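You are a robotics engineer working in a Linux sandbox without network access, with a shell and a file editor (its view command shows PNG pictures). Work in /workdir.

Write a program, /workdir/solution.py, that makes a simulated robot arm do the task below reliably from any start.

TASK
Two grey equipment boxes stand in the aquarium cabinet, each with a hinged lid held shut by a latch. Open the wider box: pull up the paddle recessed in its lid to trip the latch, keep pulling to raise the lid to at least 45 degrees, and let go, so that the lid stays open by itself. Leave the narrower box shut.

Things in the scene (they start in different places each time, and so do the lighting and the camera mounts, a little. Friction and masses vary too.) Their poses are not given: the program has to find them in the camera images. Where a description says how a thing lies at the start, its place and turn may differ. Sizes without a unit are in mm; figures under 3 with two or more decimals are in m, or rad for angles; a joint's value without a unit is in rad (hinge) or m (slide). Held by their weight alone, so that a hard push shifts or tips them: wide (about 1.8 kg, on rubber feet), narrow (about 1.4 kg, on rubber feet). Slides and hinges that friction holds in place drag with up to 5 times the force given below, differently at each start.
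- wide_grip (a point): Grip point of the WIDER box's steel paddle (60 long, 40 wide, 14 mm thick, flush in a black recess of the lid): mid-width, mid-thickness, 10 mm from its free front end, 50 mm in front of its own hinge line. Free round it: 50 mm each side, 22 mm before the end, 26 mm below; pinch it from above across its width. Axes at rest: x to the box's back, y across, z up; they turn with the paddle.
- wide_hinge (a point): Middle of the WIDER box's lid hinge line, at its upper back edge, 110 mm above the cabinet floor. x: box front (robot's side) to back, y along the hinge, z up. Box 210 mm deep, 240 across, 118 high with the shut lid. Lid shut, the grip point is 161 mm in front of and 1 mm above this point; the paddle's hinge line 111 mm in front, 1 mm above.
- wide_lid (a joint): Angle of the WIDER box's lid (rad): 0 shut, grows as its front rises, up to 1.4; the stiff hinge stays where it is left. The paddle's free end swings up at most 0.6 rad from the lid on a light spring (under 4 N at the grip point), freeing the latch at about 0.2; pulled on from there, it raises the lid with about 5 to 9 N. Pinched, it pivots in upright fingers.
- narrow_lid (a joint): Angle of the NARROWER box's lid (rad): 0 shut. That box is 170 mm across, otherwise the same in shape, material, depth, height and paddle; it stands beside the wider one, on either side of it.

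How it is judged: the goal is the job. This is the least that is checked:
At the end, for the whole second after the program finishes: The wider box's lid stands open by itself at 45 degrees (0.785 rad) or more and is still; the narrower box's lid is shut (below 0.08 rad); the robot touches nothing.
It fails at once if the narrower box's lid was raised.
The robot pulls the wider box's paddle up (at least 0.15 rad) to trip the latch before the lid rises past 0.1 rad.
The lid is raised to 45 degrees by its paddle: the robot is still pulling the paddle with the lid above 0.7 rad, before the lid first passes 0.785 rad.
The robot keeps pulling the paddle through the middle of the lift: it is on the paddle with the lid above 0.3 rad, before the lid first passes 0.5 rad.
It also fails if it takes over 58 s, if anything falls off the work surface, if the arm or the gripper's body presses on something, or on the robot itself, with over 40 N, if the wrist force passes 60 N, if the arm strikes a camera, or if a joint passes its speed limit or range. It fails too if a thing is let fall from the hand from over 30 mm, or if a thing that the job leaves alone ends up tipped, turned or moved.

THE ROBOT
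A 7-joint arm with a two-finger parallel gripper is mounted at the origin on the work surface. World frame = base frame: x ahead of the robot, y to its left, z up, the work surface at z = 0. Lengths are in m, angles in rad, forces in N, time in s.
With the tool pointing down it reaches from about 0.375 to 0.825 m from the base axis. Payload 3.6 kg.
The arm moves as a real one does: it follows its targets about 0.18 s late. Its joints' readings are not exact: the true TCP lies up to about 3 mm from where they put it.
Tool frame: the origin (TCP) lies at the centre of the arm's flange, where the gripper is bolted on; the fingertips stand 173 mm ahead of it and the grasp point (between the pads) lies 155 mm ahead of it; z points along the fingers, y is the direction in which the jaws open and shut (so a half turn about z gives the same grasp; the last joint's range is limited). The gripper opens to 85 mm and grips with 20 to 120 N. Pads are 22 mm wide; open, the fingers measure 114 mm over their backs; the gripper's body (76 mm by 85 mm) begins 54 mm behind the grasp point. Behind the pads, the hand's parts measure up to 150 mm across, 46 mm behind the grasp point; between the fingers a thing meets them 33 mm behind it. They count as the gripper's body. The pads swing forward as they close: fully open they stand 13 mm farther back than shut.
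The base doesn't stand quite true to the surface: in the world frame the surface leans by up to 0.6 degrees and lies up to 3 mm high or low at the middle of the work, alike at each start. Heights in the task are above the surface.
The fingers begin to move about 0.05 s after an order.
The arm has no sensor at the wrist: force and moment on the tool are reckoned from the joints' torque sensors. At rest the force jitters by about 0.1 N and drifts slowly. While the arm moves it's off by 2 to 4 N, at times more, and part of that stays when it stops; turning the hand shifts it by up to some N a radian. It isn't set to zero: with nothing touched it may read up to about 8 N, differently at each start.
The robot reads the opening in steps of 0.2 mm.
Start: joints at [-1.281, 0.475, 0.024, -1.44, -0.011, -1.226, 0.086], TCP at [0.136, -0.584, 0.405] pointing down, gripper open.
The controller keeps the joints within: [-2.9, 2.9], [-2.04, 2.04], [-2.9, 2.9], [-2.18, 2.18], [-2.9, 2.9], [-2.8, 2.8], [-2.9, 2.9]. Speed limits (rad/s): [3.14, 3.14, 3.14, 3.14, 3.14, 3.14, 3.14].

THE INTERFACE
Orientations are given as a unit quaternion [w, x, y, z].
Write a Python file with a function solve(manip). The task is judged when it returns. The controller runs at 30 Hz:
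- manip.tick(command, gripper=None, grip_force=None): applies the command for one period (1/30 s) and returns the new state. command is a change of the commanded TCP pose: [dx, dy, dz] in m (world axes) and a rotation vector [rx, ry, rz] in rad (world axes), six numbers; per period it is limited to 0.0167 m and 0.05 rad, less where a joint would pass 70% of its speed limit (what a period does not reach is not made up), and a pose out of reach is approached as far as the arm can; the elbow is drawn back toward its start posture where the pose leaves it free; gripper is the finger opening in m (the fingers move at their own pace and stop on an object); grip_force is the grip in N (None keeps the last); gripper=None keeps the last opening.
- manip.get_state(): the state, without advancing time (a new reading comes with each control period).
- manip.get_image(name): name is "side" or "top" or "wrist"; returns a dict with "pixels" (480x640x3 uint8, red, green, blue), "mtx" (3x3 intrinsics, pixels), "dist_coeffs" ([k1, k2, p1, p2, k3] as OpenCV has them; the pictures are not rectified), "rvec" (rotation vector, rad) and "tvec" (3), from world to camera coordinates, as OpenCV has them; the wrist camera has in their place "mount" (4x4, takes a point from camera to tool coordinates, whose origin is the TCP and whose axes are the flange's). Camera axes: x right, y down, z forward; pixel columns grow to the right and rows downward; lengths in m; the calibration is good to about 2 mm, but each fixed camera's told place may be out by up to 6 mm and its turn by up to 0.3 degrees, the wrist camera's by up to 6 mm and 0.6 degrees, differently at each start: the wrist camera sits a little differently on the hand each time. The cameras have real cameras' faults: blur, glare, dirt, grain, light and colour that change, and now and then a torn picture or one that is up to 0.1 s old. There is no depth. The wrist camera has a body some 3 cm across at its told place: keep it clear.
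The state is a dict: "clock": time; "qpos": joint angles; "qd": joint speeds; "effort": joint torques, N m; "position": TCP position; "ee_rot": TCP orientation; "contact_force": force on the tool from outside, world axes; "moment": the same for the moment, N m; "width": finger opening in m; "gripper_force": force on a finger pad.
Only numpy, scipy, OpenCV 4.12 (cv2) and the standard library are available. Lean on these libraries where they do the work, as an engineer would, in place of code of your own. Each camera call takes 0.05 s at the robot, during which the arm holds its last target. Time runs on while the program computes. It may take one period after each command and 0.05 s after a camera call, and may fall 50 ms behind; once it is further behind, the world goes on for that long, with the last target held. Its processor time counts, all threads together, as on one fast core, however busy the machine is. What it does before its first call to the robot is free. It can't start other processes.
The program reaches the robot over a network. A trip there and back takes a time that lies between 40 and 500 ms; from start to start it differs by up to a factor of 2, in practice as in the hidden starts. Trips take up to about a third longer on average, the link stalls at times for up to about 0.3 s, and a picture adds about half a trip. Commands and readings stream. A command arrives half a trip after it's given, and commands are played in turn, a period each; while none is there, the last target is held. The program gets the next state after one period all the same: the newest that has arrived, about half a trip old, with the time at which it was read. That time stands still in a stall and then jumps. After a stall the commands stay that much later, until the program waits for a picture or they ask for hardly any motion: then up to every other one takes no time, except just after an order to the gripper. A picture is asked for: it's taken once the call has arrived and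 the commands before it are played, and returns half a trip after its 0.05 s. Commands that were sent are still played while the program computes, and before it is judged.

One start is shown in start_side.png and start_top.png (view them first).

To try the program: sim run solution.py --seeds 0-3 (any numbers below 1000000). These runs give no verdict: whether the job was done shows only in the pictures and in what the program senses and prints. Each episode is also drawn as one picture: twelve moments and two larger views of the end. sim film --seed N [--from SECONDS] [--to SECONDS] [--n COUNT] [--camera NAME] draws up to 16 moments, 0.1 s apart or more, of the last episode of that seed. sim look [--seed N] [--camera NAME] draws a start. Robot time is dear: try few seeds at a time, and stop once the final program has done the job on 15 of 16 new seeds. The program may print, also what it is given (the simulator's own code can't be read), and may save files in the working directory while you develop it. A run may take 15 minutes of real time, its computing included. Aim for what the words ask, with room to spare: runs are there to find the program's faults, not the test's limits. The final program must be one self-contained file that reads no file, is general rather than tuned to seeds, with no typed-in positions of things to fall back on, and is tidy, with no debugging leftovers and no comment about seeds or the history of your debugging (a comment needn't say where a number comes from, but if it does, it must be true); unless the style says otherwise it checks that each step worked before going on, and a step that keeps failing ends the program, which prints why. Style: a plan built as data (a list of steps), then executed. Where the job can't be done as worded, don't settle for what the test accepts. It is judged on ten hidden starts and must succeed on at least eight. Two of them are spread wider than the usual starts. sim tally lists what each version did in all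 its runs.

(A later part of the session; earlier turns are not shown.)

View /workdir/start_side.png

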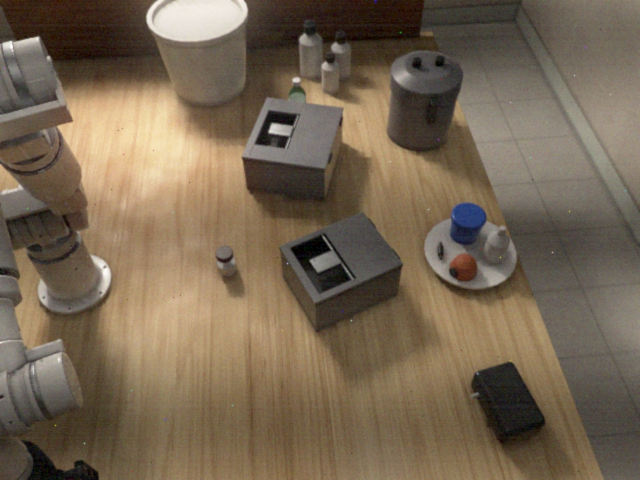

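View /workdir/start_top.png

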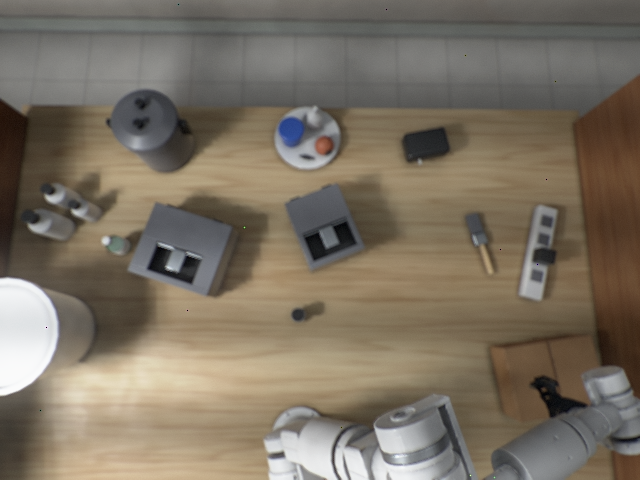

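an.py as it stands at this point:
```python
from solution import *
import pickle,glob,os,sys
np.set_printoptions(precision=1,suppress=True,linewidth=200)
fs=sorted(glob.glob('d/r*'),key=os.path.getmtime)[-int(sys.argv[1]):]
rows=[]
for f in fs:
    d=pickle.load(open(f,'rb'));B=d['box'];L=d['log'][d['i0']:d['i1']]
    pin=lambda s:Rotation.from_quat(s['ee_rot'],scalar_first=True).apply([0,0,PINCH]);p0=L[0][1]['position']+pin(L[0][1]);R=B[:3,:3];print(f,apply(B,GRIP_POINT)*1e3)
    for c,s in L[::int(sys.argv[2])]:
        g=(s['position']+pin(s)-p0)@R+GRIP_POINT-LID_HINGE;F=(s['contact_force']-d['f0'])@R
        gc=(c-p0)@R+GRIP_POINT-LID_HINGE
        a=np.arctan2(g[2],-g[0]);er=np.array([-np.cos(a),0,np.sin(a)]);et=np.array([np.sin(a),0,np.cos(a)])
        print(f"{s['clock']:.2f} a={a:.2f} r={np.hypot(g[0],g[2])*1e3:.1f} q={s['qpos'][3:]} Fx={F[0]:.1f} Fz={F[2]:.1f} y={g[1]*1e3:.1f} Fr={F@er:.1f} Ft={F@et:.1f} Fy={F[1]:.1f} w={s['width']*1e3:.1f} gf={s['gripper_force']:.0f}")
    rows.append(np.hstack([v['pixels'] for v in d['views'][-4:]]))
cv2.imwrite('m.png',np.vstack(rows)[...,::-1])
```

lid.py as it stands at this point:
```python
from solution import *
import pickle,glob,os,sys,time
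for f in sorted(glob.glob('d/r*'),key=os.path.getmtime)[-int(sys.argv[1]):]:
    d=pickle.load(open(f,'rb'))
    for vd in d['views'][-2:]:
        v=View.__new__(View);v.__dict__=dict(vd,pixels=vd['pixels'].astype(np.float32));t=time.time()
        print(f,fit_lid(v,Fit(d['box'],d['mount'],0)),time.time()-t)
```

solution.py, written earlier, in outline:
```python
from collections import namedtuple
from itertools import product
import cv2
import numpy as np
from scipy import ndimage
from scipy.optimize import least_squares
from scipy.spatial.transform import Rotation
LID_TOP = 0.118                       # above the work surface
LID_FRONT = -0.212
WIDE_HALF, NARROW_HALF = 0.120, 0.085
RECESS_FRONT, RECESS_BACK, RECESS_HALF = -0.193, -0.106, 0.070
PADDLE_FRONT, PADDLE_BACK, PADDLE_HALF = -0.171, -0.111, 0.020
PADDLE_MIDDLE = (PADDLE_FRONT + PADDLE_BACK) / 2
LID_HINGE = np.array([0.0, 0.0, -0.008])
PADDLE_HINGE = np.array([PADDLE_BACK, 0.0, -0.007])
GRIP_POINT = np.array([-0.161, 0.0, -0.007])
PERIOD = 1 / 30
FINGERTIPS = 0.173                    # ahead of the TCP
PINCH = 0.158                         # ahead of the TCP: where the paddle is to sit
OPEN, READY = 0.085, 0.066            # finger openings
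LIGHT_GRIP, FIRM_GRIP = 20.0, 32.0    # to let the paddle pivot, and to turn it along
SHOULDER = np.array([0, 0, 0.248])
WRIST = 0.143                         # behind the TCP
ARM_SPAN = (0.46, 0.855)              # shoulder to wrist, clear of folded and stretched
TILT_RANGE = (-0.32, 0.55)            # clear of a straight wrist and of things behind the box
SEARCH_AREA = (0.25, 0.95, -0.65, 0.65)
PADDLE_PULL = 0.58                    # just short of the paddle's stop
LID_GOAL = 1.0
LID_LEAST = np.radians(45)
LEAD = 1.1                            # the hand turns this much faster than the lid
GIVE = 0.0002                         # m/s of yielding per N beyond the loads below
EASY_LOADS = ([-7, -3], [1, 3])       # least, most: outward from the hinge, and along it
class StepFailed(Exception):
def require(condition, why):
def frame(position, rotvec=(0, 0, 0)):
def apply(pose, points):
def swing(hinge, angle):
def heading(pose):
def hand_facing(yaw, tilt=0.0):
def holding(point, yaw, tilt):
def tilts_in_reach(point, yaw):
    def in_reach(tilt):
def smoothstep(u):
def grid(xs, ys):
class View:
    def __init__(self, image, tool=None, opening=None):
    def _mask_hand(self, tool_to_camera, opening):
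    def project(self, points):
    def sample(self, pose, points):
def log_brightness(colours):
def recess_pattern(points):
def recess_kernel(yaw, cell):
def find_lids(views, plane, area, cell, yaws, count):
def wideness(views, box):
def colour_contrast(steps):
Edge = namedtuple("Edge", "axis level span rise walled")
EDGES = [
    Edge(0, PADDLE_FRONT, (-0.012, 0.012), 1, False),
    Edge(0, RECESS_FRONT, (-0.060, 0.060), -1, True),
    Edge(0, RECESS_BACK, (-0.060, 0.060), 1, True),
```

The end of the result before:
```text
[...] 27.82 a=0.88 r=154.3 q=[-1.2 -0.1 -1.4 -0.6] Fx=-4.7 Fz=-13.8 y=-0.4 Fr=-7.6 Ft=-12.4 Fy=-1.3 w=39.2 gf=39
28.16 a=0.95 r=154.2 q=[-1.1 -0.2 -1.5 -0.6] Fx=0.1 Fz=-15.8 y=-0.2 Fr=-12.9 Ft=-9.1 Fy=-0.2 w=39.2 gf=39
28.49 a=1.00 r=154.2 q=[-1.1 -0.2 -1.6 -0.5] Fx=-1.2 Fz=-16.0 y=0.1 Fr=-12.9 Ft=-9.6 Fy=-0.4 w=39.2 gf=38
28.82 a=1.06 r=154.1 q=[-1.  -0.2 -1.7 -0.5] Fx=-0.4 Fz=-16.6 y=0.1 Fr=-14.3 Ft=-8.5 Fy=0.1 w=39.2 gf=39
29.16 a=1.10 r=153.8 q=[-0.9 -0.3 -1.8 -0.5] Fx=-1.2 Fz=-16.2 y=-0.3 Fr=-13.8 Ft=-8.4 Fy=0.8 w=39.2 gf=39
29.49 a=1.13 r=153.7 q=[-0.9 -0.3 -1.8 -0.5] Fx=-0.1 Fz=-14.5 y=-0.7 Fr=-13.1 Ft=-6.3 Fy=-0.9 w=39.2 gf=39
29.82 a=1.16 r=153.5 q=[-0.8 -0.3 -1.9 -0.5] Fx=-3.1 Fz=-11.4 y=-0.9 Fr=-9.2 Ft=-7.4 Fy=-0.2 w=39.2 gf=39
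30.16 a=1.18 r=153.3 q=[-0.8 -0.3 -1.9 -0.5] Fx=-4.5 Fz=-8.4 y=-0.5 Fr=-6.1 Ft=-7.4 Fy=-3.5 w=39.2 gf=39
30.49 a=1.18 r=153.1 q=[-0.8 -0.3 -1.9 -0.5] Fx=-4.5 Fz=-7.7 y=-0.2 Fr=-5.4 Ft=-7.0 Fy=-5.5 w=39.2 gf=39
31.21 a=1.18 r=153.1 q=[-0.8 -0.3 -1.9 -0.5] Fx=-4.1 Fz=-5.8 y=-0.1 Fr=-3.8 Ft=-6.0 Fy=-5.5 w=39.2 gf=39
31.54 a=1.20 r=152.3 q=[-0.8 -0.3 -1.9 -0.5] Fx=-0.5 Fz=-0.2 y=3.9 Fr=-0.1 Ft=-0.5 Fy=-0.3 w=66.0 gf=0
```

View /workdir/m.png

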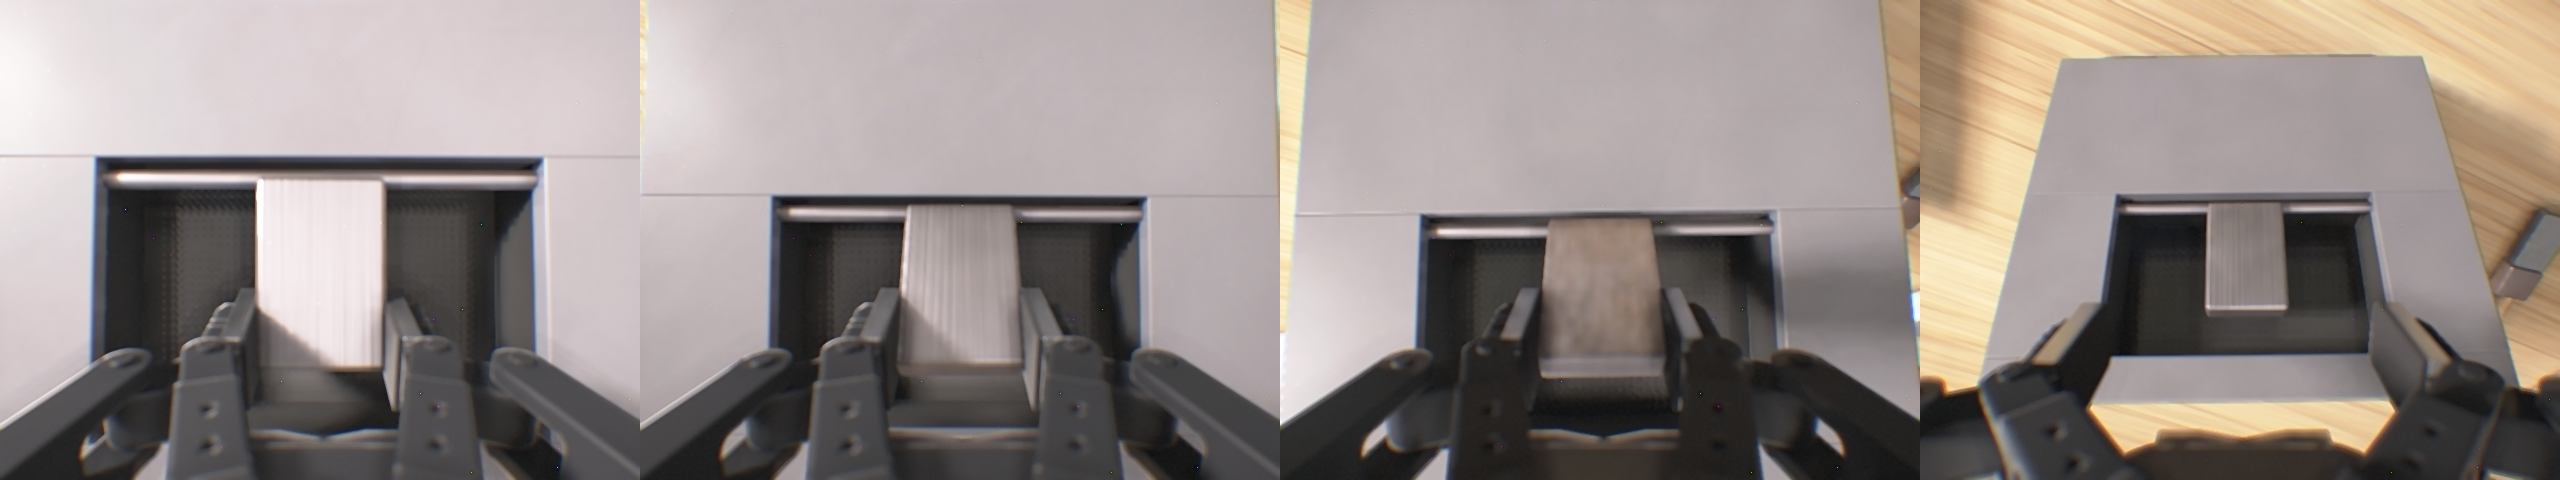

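```bash
cd /workdir; cat > zoom.py <<'E'
import cv2,sys,numpy as np,subprocess
seed,x0,y0=sys.argv[1],int(sys.argv[2]),int(sys.argv[3]);rows=[]
for a,b in zip(sys.argv[4::2],sys.argv[5::2]):
    p=subprocess.run(f'sim film --seed {seed} --from {a} --to {b} --n 4 --camera side',shell=True,capture_output=True,text=True).stdout.split()[-1]
    I=cv2.imread(p);r=[]
    for k in range(4):
        t=I[450*(k//2):,600*(k%2):][y0:y0+170,x0:x0+170];t=cv2.resize(t,None,fx=3,fy=3,interpolation=cv2.INTER_CUBIC);t[::30,::4]=(0,0,255);t[::4,::30]=(0,0,255);r.append(t)
    rows.append(np.hstack(r))
cv2.imwrite('m.png',np.vstack(rows))
E
python3 zoom.py 3 235 220 20 25.5 27 33
```

View /workdir/m.png

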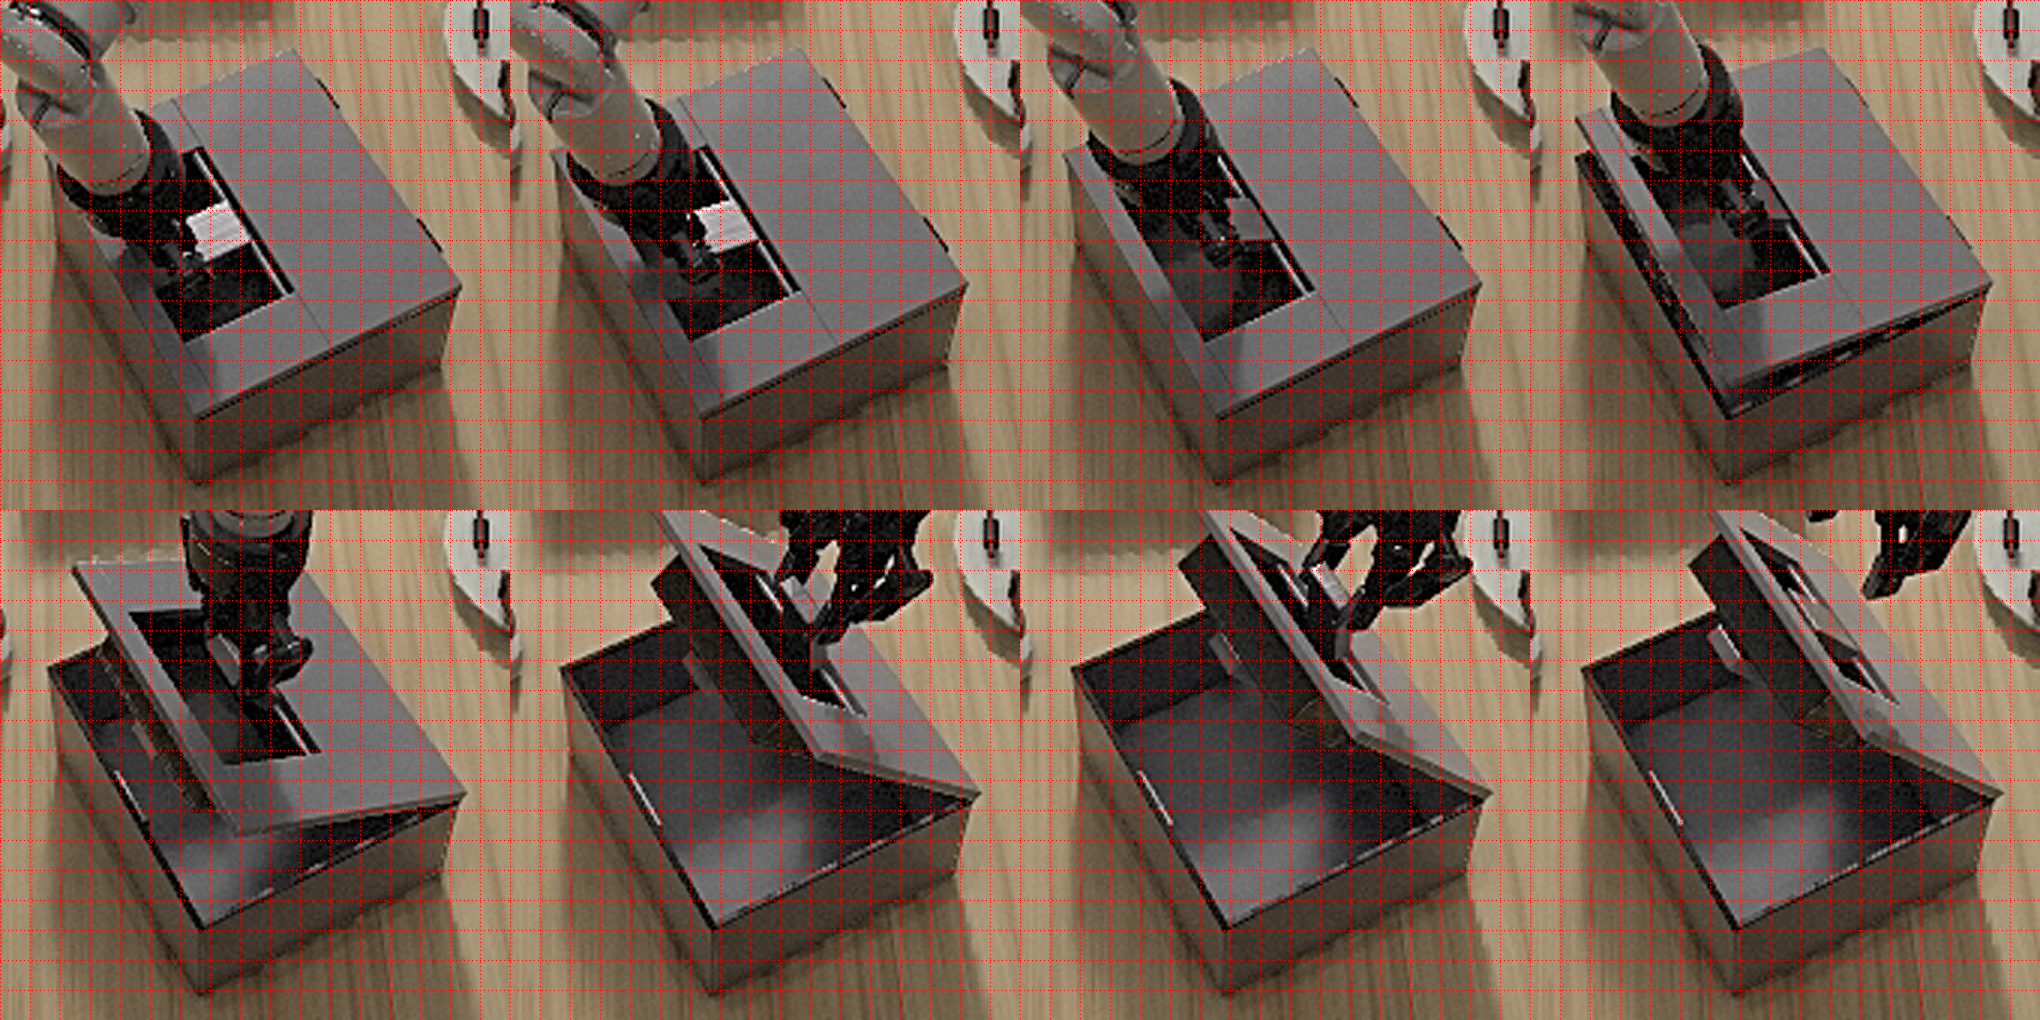

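```bash
cd /workdir; sim run solution.py --seeds 41-41; python3 an.py 1 15; sim run solution.py --seeds 21-21; python3 an.py 1 15; python3 an.py 2 15 >/dev/null
```

View /workdir/m.png

```text
seed 41: ran (38.28 s, 0.87 s of it while the program computed)
  peaks (forces smoothed over 0.04 s; joint_speed as a share of its limit): {'wrist_N': 15.37, 'joint_speed': 0.35}
  printed:
    find the boxes 0.0
    confirm the wide box 6.675
    FIT [57, 33, 37, 29] [0.5357 0.3672 0.1162] 0.152 [-0.0008  0.0062  0.0059]
    measure the box 16.9083
    err [ 0.  -0.1 -0.1] [ 0.87  0.61 -0.17 -1.71 -0.14 -0.57  0.7 ] -0.32 0.19489795918367353
    pinch the paddle 22.6583
    given [ 0.0009 -0.0005]
    trip the latch 26.0167
    given [-0.0022 -0.    ]
    Lid(angle=np.float64(0.8646120871283014), shift=np.float64(0.011794220513386976), agree=17)
    raise the lid 33.7333
    let go 36.225
    Lid(angle=np.float64(0.859183590248225), shift=np.float64(0.004034871831509176), agree=28)
    The lid stands open at 49 degrees; the box has moved 4 mm.
    check the lid 36.7333
seed 41 drawn, picture: /workdir/pics/film_10_41.png
1 run
d/r294793.pkl [535.7 367.2 116.2]
22.69 a=0.01 r=161.0 q=[-1.7 -0.1 -0.6  0.7] Fx=-8.4 Fz=4.5 y=0.0 Fr=8.4 Ft=4.5 Fy=-5.9 w=39.5 gf=26
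23.48 a=0.01 r=161.0 q=[-1.7 -0.1 -0.6  0.7] Fx=-7.0 Fz=3.3 y=-0.0 Fr=7.1 Ft=3.3 Fy=-6.0 w=39.5 gf=26
23.98 a=0.01 r=161.2 q=[-1.7 -0.1 -0.6  0.7] Fx=3.8 Fz=-4.6 y=-0.2 Fr=-3.9 Ft=-4.5 Fy=-2.4 w=39.5 gf=24
24.48 a=0.07 r=162.0 q=[-1.7 -0.1 -0.6  0.7] Fx=2.9 Fz=-10.1 y=-0.1 Fr=-3.6 Ft=-9.9 Fy=-1.2 w=39.5 gf=23
24.98 a=0.15 r=158.6 q=[-1.7 -0.1 -0.6  0.7] Fx=-4.1 Fz=-7.4 y=0.7 Fr=3.0 Ft=-7.9 Fy=-3.5 w=39.5 gf=23
25.48 a=0.18 r=156.3 q=[-1.7 -0.1 -0.6  0.7] Fx=-0.8 Fz=-8.7 y=1.3 Fr=-0.8 Ft=-8.7 Fy=-3.1 w=39.5 gf=23
26.26 a=0.18 r=156.2 q=[-1.7 -0.1 -0.6  0.7] Fx=-2.4 Fz=-7.7 y=1.4 Fr=1.0 Ft=-8.0 Fy=-2.9 w=39.5 gf=23
26.76 a=0.19 r=155.7 q=[-1.7 -0.1 -0.6  0.7] Fx=-1.2 Fz=-10.7 y=1.4 Fr=-0.9 Ft=-10.7 Fy=-1.6 w=39.5 gf=23
27.25 a=0.23 r=156.4 q=[-1.7 -0.1 -0.7  0.7] Fx=3.7 Fz=-14.6 y=2.2 Fr=-6.9 Ft=-13.4 Fy=-1.9 w=39.5 gf=22
27.75 a=0.28 r=156.6 q=[-1.6 -0.1 -0.7  0.7] Fx=0.4 Fz=-13.9 y=2.1 Fr=-4.3 Ft=-13.2 Fy=-1.0 w=39.5 gf=22
28.25 a=0.36 r=156.8 q=[-1.6 -0.1 -0.7  0.7] Fx=-3.2 Fz=-13.1 y=2.1 Fr=-1.6 Ft=-13.4 Fy=-0.1 w=39.5 gf=22
28.75 a=0.45 r=156.5 q=[-1.6 -0.1 -0.7  0.7] Fx=-4.3 Fz=-14.0 y=2.2 Fr=-2.2 Ft=-14.5 Fy=-2.4 w=39.5 gf=21
29.25 a=0.55 r=156.2 q=[-1.6 -0.1 -0.8  0.6] Fx=-5.5 Fz=-12.9 y=2.0 Fr=-2.1 Ft=-13.9 Fy=1.4 w=39.5 gf=21
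29.75 a=0.66 r=156.1 q=[-1.5 -0.1 -0.8  0.6] Fx=-3.0 Fz=-12.8 y=1.2 Fr=-5.5 Ft=-12.0 Fy=-0.1 w=39.5 gf=22
30.26 a=0.79 r=158.1 q=[-1.4 -0.1 -0.9  0.6] Fx=-2.7 Fz=-15.0 y=1.3 Fr=-8.7 Ft=-12.5 Fy=2.6 w=39.0 gf=38
30.76 a=0.89 r=157.9 q=[-1.3 -0.1 -1.1  0.5] Fx=-3.8 Fz=-14.0 y=1.2 Fr=-8.5 Ft=-11.8 Fy=2.8 w=39.0 gf=38
31.26 a=0.98 r=157.6 q=[-1.1 -0.1 -1.3  0.5] Fx=-2.4 Fz=-17.0 y=0.9 Fr=-12.8 Ft=-11.4 Fy=1.3 w=39.0 gf=38
31.75 a=1.07 r=157.1 q=[-0.9 -0.1 -1.5  0.5] Fx=-3.8 Fz=-15.8 y=0.5 Fr=-12.0 Ft=-10.9 Fy=0.2 w=39.0 gf=38
32.25 a=1.13 r=155.4 q=[-0.8 -0.1 -1.6  0.5] Fx=-2.1 Fz=-14.2 y=1.2 Fr=-11.9 Ft=-8.0 Fy=-2.9 w=39.0 gf=38
32.76 a=1.16 r=154.5 q=[-0.7 -0.1 -1.8  0.5] Fx=-6.1 Fz=-7.5 y=1.4 Fr=-4.5 Ft=-8.6 Fy=-1.1 w=39.0 gf=39
33.25 a=1.18 r=154.1 q=[-0.6 -0.1 -1.8  0.5] Fx=-4.8 Fz=-2.4 y=1.4 Fr=-0.4 Ft=-5.4 Fy=-0.9 w=39.0 gf=39
34.15 a=1.19 r=153.2 q=[-0.6 -0.1 -1.8  0.5] Fx=-1.7 Fz=-1.6 y=1.2 Fr=-0.9 Ft=-2.2 Fy=0.1 w=52.2 gf=0
seed 21: ran (38.56 s, 0.81 s of it while the program computed)
  peaks (forces smoothed over 0.04 s; joint_speed as a share of its limit): {'wrist_N': 13.37, 'joint_speed': 0.35}
  printed:
    find the boxes 0.0
    confirm the wide box 6.05
    FIT [54, 36, 37, 29] [0.531  0.3208 0.1147] -0.672 [-0.0008  0.0038  0.0038]
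    measure the box 16.0167
    err [ 0.2 -0.3  0.1] [ 0.89  0.66 -0.19 -1.64 -0.28 -0.82  1.6 ] -0.32 0.55
    pinch the paddle 22.6667
    given [ 0.0001 -0.0002]
    trip the latch 25.8
    given [-0.001  -0.0002]
    Lid(angle=np.float64(0.9196384360708183), shift=np.float64(0.007649208339880458), agree=19)
    raise the lid 33.6583
    let go 36.5833
    Lid(angle=np.float64(0.9188301598114031), shift=np.float64(0.00343869000775415), agree=41)
    The lid stands open at 53 degrees; the box has moved 3 mm.
    check the lid 37.0333
seed 21 drawn, picture: /workdir/pics/film_11_21.png
1 run
d/r53572.pkl [531.  320.8 114.7]
22.70 a=0.01 r=161.0 q=[-1.6 -0.3 -0.8  1.6] Fx=0.3 Fz=2.4 y=0.0 Fr=-0.3 Ft=2.4 Fy=-1.5 w=39.5 gf=27
23.42 a=0.00 r=161.0 q=[-1.6 -0.3 -0.8  1.6] Fx=-1.6 Fz=7.3 y=0.1 Fr=1.7 Ft=7.3 Fy=-4.7 w=39.5 gf=27
23.92 a=0.01 r=161.0 q=[-1.6 -0.3 -0.8  1.6] Fx=1.1 Fz=-1.6 y=-0.2 Fr=-1.1 Ft=-1.6 Fy=1.3 w=39.5 gf=26
24.42 a=0.09 r=160.0 q=[-1.6 -0.3 -0.8  1.6] Fx=1.1 Fz=-12.3 y=-0.2 Fr=-2.2 Ft=-12.1 Fy=0.6 w=39.5 gf=25
24.91 a=0.15 r=157.7 q=[-1.6 -0.3 -0.9  1.6] Fx=1.5 Fz=-10.8 y=-0.2 Fr=-3.1 Ft=-10.4 Fy=1.3 w=39.5 gf=24
25.42 a=0.18 r=156.3 q=[-1.6 -0.3 -0.9  1.6] Fx=-1.5 Fz=-11.1 y=-0.0 Fr=-0.5 Ft=-11.2 Fy=-4.6 w=39.5 gf=24
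26.12 a=0.18 r=155.8 q=[-1.6 -0.3 -0.9  1.6] Fx=-2.3 Fz=-11.5 y=0.5 Fr=0.2 Ft=-11.7 Fy=-3.8 w=39.5 gf=24
26.62 a=0.20 r=154.8 q=[-1.6 -0.3 -0.9  1.6] Fx=-0.8 Fz=-13.5 y=0.7 Fr=-1.9 Ft=-13.4 Fy=-1.6 w=39.5 gf=24
27.13 a=0.24 r=155.5 q=[-1.6 -0.3 -0.9  1.6] Fx=0.8 Fz=-11.9 y=0.6 Fr=-3.6 Ft=-11.4 Fy=-1.4 w=39.5 gf=23
27.63 a=0.31 r=155.6 q=[-1.6 -0.3 -0.9  1.6] Fx=0.5 Fz=-15.2 y=0.5 Fr=-5.1 Ft=-14.3 Fy=-2.3 w=39.5 gf=23
28.13 a=0.38 r=156.5 q=[-1.6 -0.3 -0.9  1.5] Fx=3.6 Fz=-14.7 y=0.4 Fr=-8.8 Ft=-12.3 Fy=0.9 w=39.2 gf=39
28.62 a=0.47 r=156.8 q=[-1.5 -0.2 -1.   1.4] Fx=1.1 Fz=-11.8 y=0.6 Fr=-6.3 Ft=-10.0 Fy=-0.6 w=39.2 gf=39
29.13 a=0.58 r=155.9 q=[-1.5 -0.1 -1.1  1.3] Fx=-3.2 Fz=-13.2 y=0.9 Fr=-4.6 Ft=-12.8 Fy=-1.0 w=39.2 gf=39
29.62 a=0.70 r=156.5 q=[-1.4 -0.  -1.2  1.2] Fx=-3.5 Fz=-11.6 y=1.0 Fr=-4.8 Ft=-11.1 Fy=2.5 w=39.2 gf=39
30.13 a=0.80 r=155.1 q=[-1.3  0.1 -1.3  1.2] Fx=-3.3 Fz=-13.2 y=0.5 Fr=-7.2 Ft=-11.6 Fy=1.8 w=39.2 gf=39
30.62 a=0.90 r=154.8 q=[-1.2  0.1 -1.4  1.1] Fx=-2.8 Fz=-14.9 y=0.2 Fr=-9.9 Ft=-11.5 Fy=1.3 w=39.2 gf=38
31.12 a=0.99 r=154.4 q=[-1.1  0.2 -1.5  1.1] Fx=-1.2 Fz=-12.3 y=0.1 Fr=-9.6 Ft=-7.7 Fy=0.2 w=39.2 gf=38
31.63 a=1.07 r=154.7 q=[-1.   0.2 -1.6  1.1] Fx=-2.1 Fz=-12.0 y=0.2 Fr=-9.5 Ft=-7.6 Fy=-1.5 w=39.2 gf=39
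32.13 a=1.13 r=154.4 q=[-1.   0.2 -1.7  1.1] Fx=-2.6 Fz=-6.9 y=0.2 Fr=-5.1 Ft=-5.3 Fy=-0.8 w=39.2 gf=39
32.62 a=1.17 r=154.2 q=[-0.9  0.3 -1.7  1.1] Fx=-2.5 Fz=-7.3 y=0.2 Fr=-5.7 Ft=-5.2 Fy=-0.7 w=39.2 gf=39
33.13 a=1.18 r=154.3 q=[-0.9  0.3 -1.7  1.1] Fx=-3.2 Fz=-5.5 y=0.2 Fr=-3.8 Ft=-5.0 Fy=-1.9 w=39.2 gf=39
33.98 a=1.19 r=154.2 q=[-0.9  0.2 -1.7  1.1] Fx=-3.5 Fz=-0.8 y=0.2 Fr=0.6 Ft=-3.5 Fy=-2.0 w=42.7 gf=0
```

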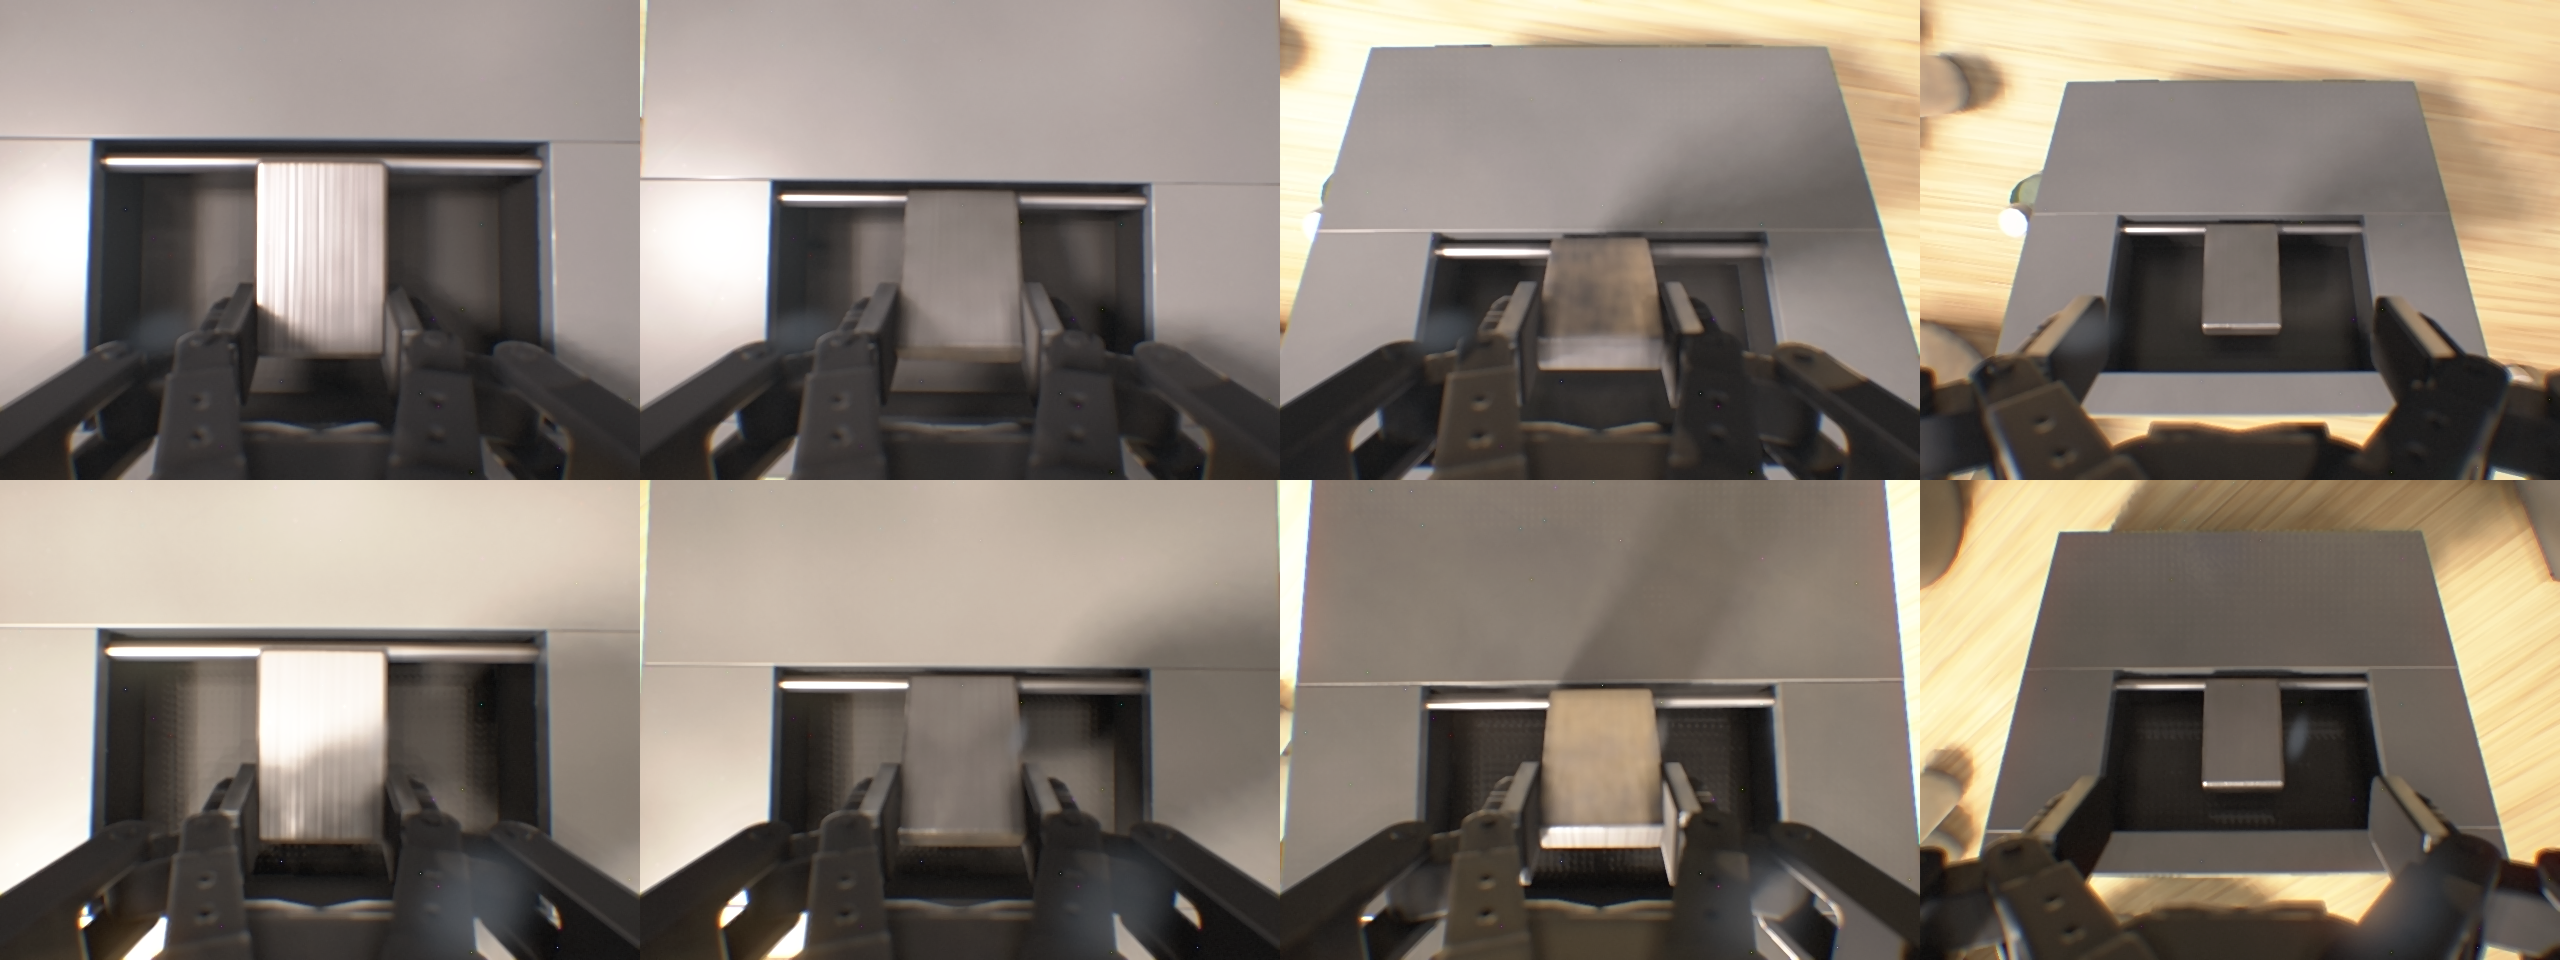

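```bash
cd /workdir; cat > lid.py <<'E'
from solution import *
import solution as S
import pickle,glob,os,sys,time
R=[];fe=S.fit_edges;last={}
def spy(v,model,sp,re):
    x,a=fe(v,model,sp,re);last['L']=model(x)[0];last['x']=x;return x,a
S.fit_edges=spy
for f in sorted(glob.glob('d/r*'),key=os.path.getmtime)[-int(sys.argv[1]):]:
    d=pickle.load(open(f,'rb'));row=[]
    for vd in d['views'][-2:]:
        v=View.__new__(View);v.__dict__=dict(vd,pixels=vd['pixels'].astype(np.float32));t=time.time()
        print(f,fit_lid(v,Fit(d['box'],d['mount'],0)),last['x'].round(3))
        T=np.linalg.inv(v.pose@d['mount'])@last['L'];o=vd['pixels'].copy()
        for e in EDGES+[Edge(0,0,(-.12,.12),0,0)]:
            P=np.zeros((12,3));P[:,e.axis]=e.level;P[:,1-e.axis]=np.linspace(*e.span,12)
            for u in v.project(apply(T,P)): cv2.circle(o,u.clip(-999,999).round().astype(int).tolist(),1,(255,0,0),-1)
        row.append(o)
    R.append(np.vstack(row))
cv2.imwrite('m.png',np.hstack(R)[...,::-1])
E
python3 lid.py 4
```

View /workdir/m.png

```text
d/r152562.pkl Lid(angle=np.float64(0.27235805362259047), shift=np.float64(0.041189273752517734), agree=8) [ 0.001 -0.    -0.004 -0.058]
d/r152562.pkl Lid(angle=np.float64(0.8480247889899878), shift=np.float64(0.028088280022502), agree=29) [-0.012 -0.003 -0.002  0.188]
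d/r335284.pkl Lid(angle=np.float64(0.9401858259608641), shift=np.float64(0.0022369192702185263), agree=17) [0.002 0.    0.015 0.1  ]
d/r335284.pkl Lid(angle=np.float64(0.9535118173252417), shift=np.float64(0.0018376682606123032), agree=35) [-0.007 -0.002  0.004  0.114]
d/r294793.pkl Lid(angle=np.float64(0.8646120871283014), shift=np.float64(0.011794220513386976), agree=17) [-0.012 -0.    -0.001  0.085]
d/r294793.pkl Lid(angle=np.float64(0.859183590248225), shift=np.float64(0.004034871831509176), agree=28) [-0.004 -0.001 -0.003  0.079]
d/r53572.pkl Lid(angle=np.float64(0.9196384360708183), shift=np.float64(0.007649208339880458), agree=19) [0.008 0.001 0.006 0.05 ]
d/r53572.pkl Lid(angle=np.float64(0.9188301598114031), shift=np.float64(0.00343869000775415), agree=41) [-0.005 -0.001 -0.001  0.109]
```

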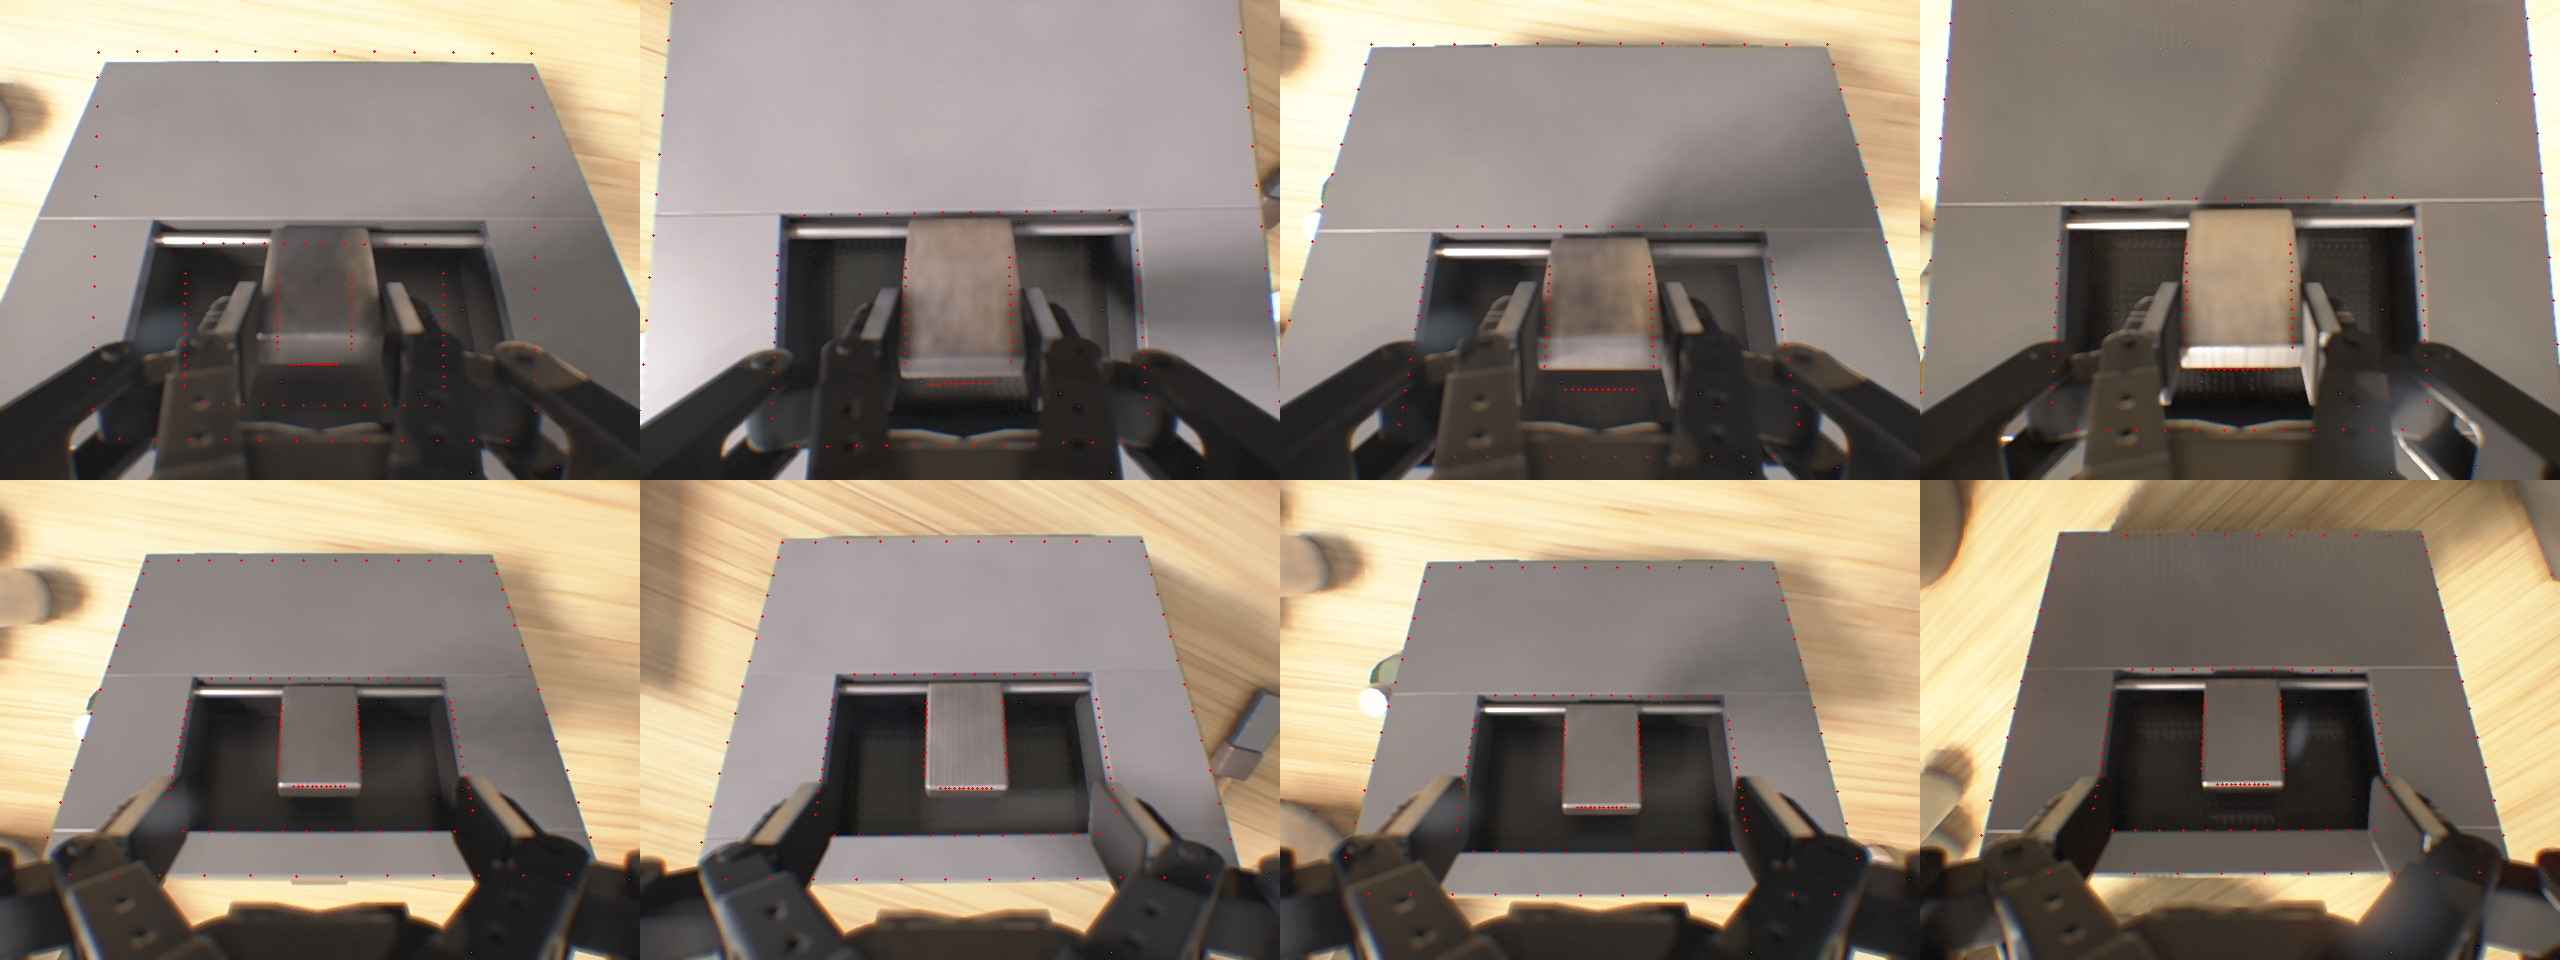

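```bash
cd /workdir; cat > lid2.py <<'E'
from solution import *
import solution as S
import pickle,glob,os,sys,time
np.set_printoptions(precision=3,suppress=True,linewidth=200)
R=[];fe=S.fit_edges;last={};MT=pickle.load(open(glob.glob('d/p*')[0],'rb'))['wrist']['mount']
def spy(v,model,sp,re):
    x,a=fe(v,model,sp,re);last['L']=model(x)[0];return x,a
S.fit_edges=spy
for f in sorted(glob.glob('d/r*'),key=os.path.getmtime)[-int(sys.argv[1]):]:
    d=pickle.load(open(f,'rb'));V=[]
    for vd in d['views'][-2:]:
        v=View.__new__(View);v.__dict__=dict(vd,pixels=vd['pixels'].astype(np.float32));V.append(v)
    l=fit_lid(V[1],Fit(d['box'],d['mount'],0));L=last['L']
    x,a=fe([V[1]],lambda x:(L@frame(x[:3],x[3:]),d['mount']),[.02]*3+[.2]*3,(.005,.003));L2=L@frame(x[:3],x[3:])
    rel=np.linalg.inv(d['box'])@L2
    print(f,round(l.angle,3),'free',Rotation.from_matrix(rel[:3,:3]).as_rotvec(),'hinge moved',apply(rel,LID_HINGE)-LID_HINGE,a)
    v=V[0];p=apply(np.linalg.inv(L2),(v.pose@np.linalg.inv(MT)@[0,0,PINCH,1])[:3])-PADDLE_HINGE
    print('   pinch from paddle hinge',np.hypot(p[0],p[2]).round(4),np.arctan2(p[2],-p[0]).round(2))
    T=np.linalg.inv(v.pose@d['mount'])@L2;o=v.pixels.astype(np.uint8)
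    for e in EDGES[1:4]+EDGES[5:7]+EDGES[8:]:
        P=np.zeros((12,3));P[:,e.axis]=e.level;P[:,1-e.axis]=np.linspace(*e.span,12)
        for u in v.project(apply(T,P)): cv2.circle(o,u.clip(-999,999).round().astype(int).tolist(),1,(255,0,0),-1)
    for ph in(.4,.6,.8,1.0):
        u=v.project(apply(T@swing(PADDLE_HINGE,ph),np.array([[-.171,-.02,0],[-.171,-.012,0]]))).astype(int).tolist()
        cv2.line(o,u[0],u[1],(0,255,0),1);cv2.putText(o,str(ph),(u[0][0]+3,u[0][1]+4),0,.35,(0,255,0))
    R.append(o)
cv2.imwrite('m.png',np.hstack(R)[...,::-1])
E
python3 lid2.py 4
```

View /workdir/m.png

```text
d/r152562.pkl 0.848 free [ 0.002  0.817 -0.003] hinge moved [ 0.032 -0.003  0.003] [40]
   pinch from paddle hinge 0.0559 0.53
d/r335284.pkl 0.954 free [0.003 0.943 0.007] hinge moved [ 0.002 -0.001  0.001] [43]
   pinch from paddle hinge 0.0504 0.7
d/r294793.pkl 0.859 free [ 0.003  0.825 -0.002] hinge moved [ 0.007 -0.     0.002] [37]
   pinch from paddle hinge 0.0581 0.89
d/r53572.pkl 0.919 free [0.003 0.899 0.003] hinge moved [ 0.005 -0.001  0.001] [45]
   pinch from paddle hinge 0.0544 0.77
```

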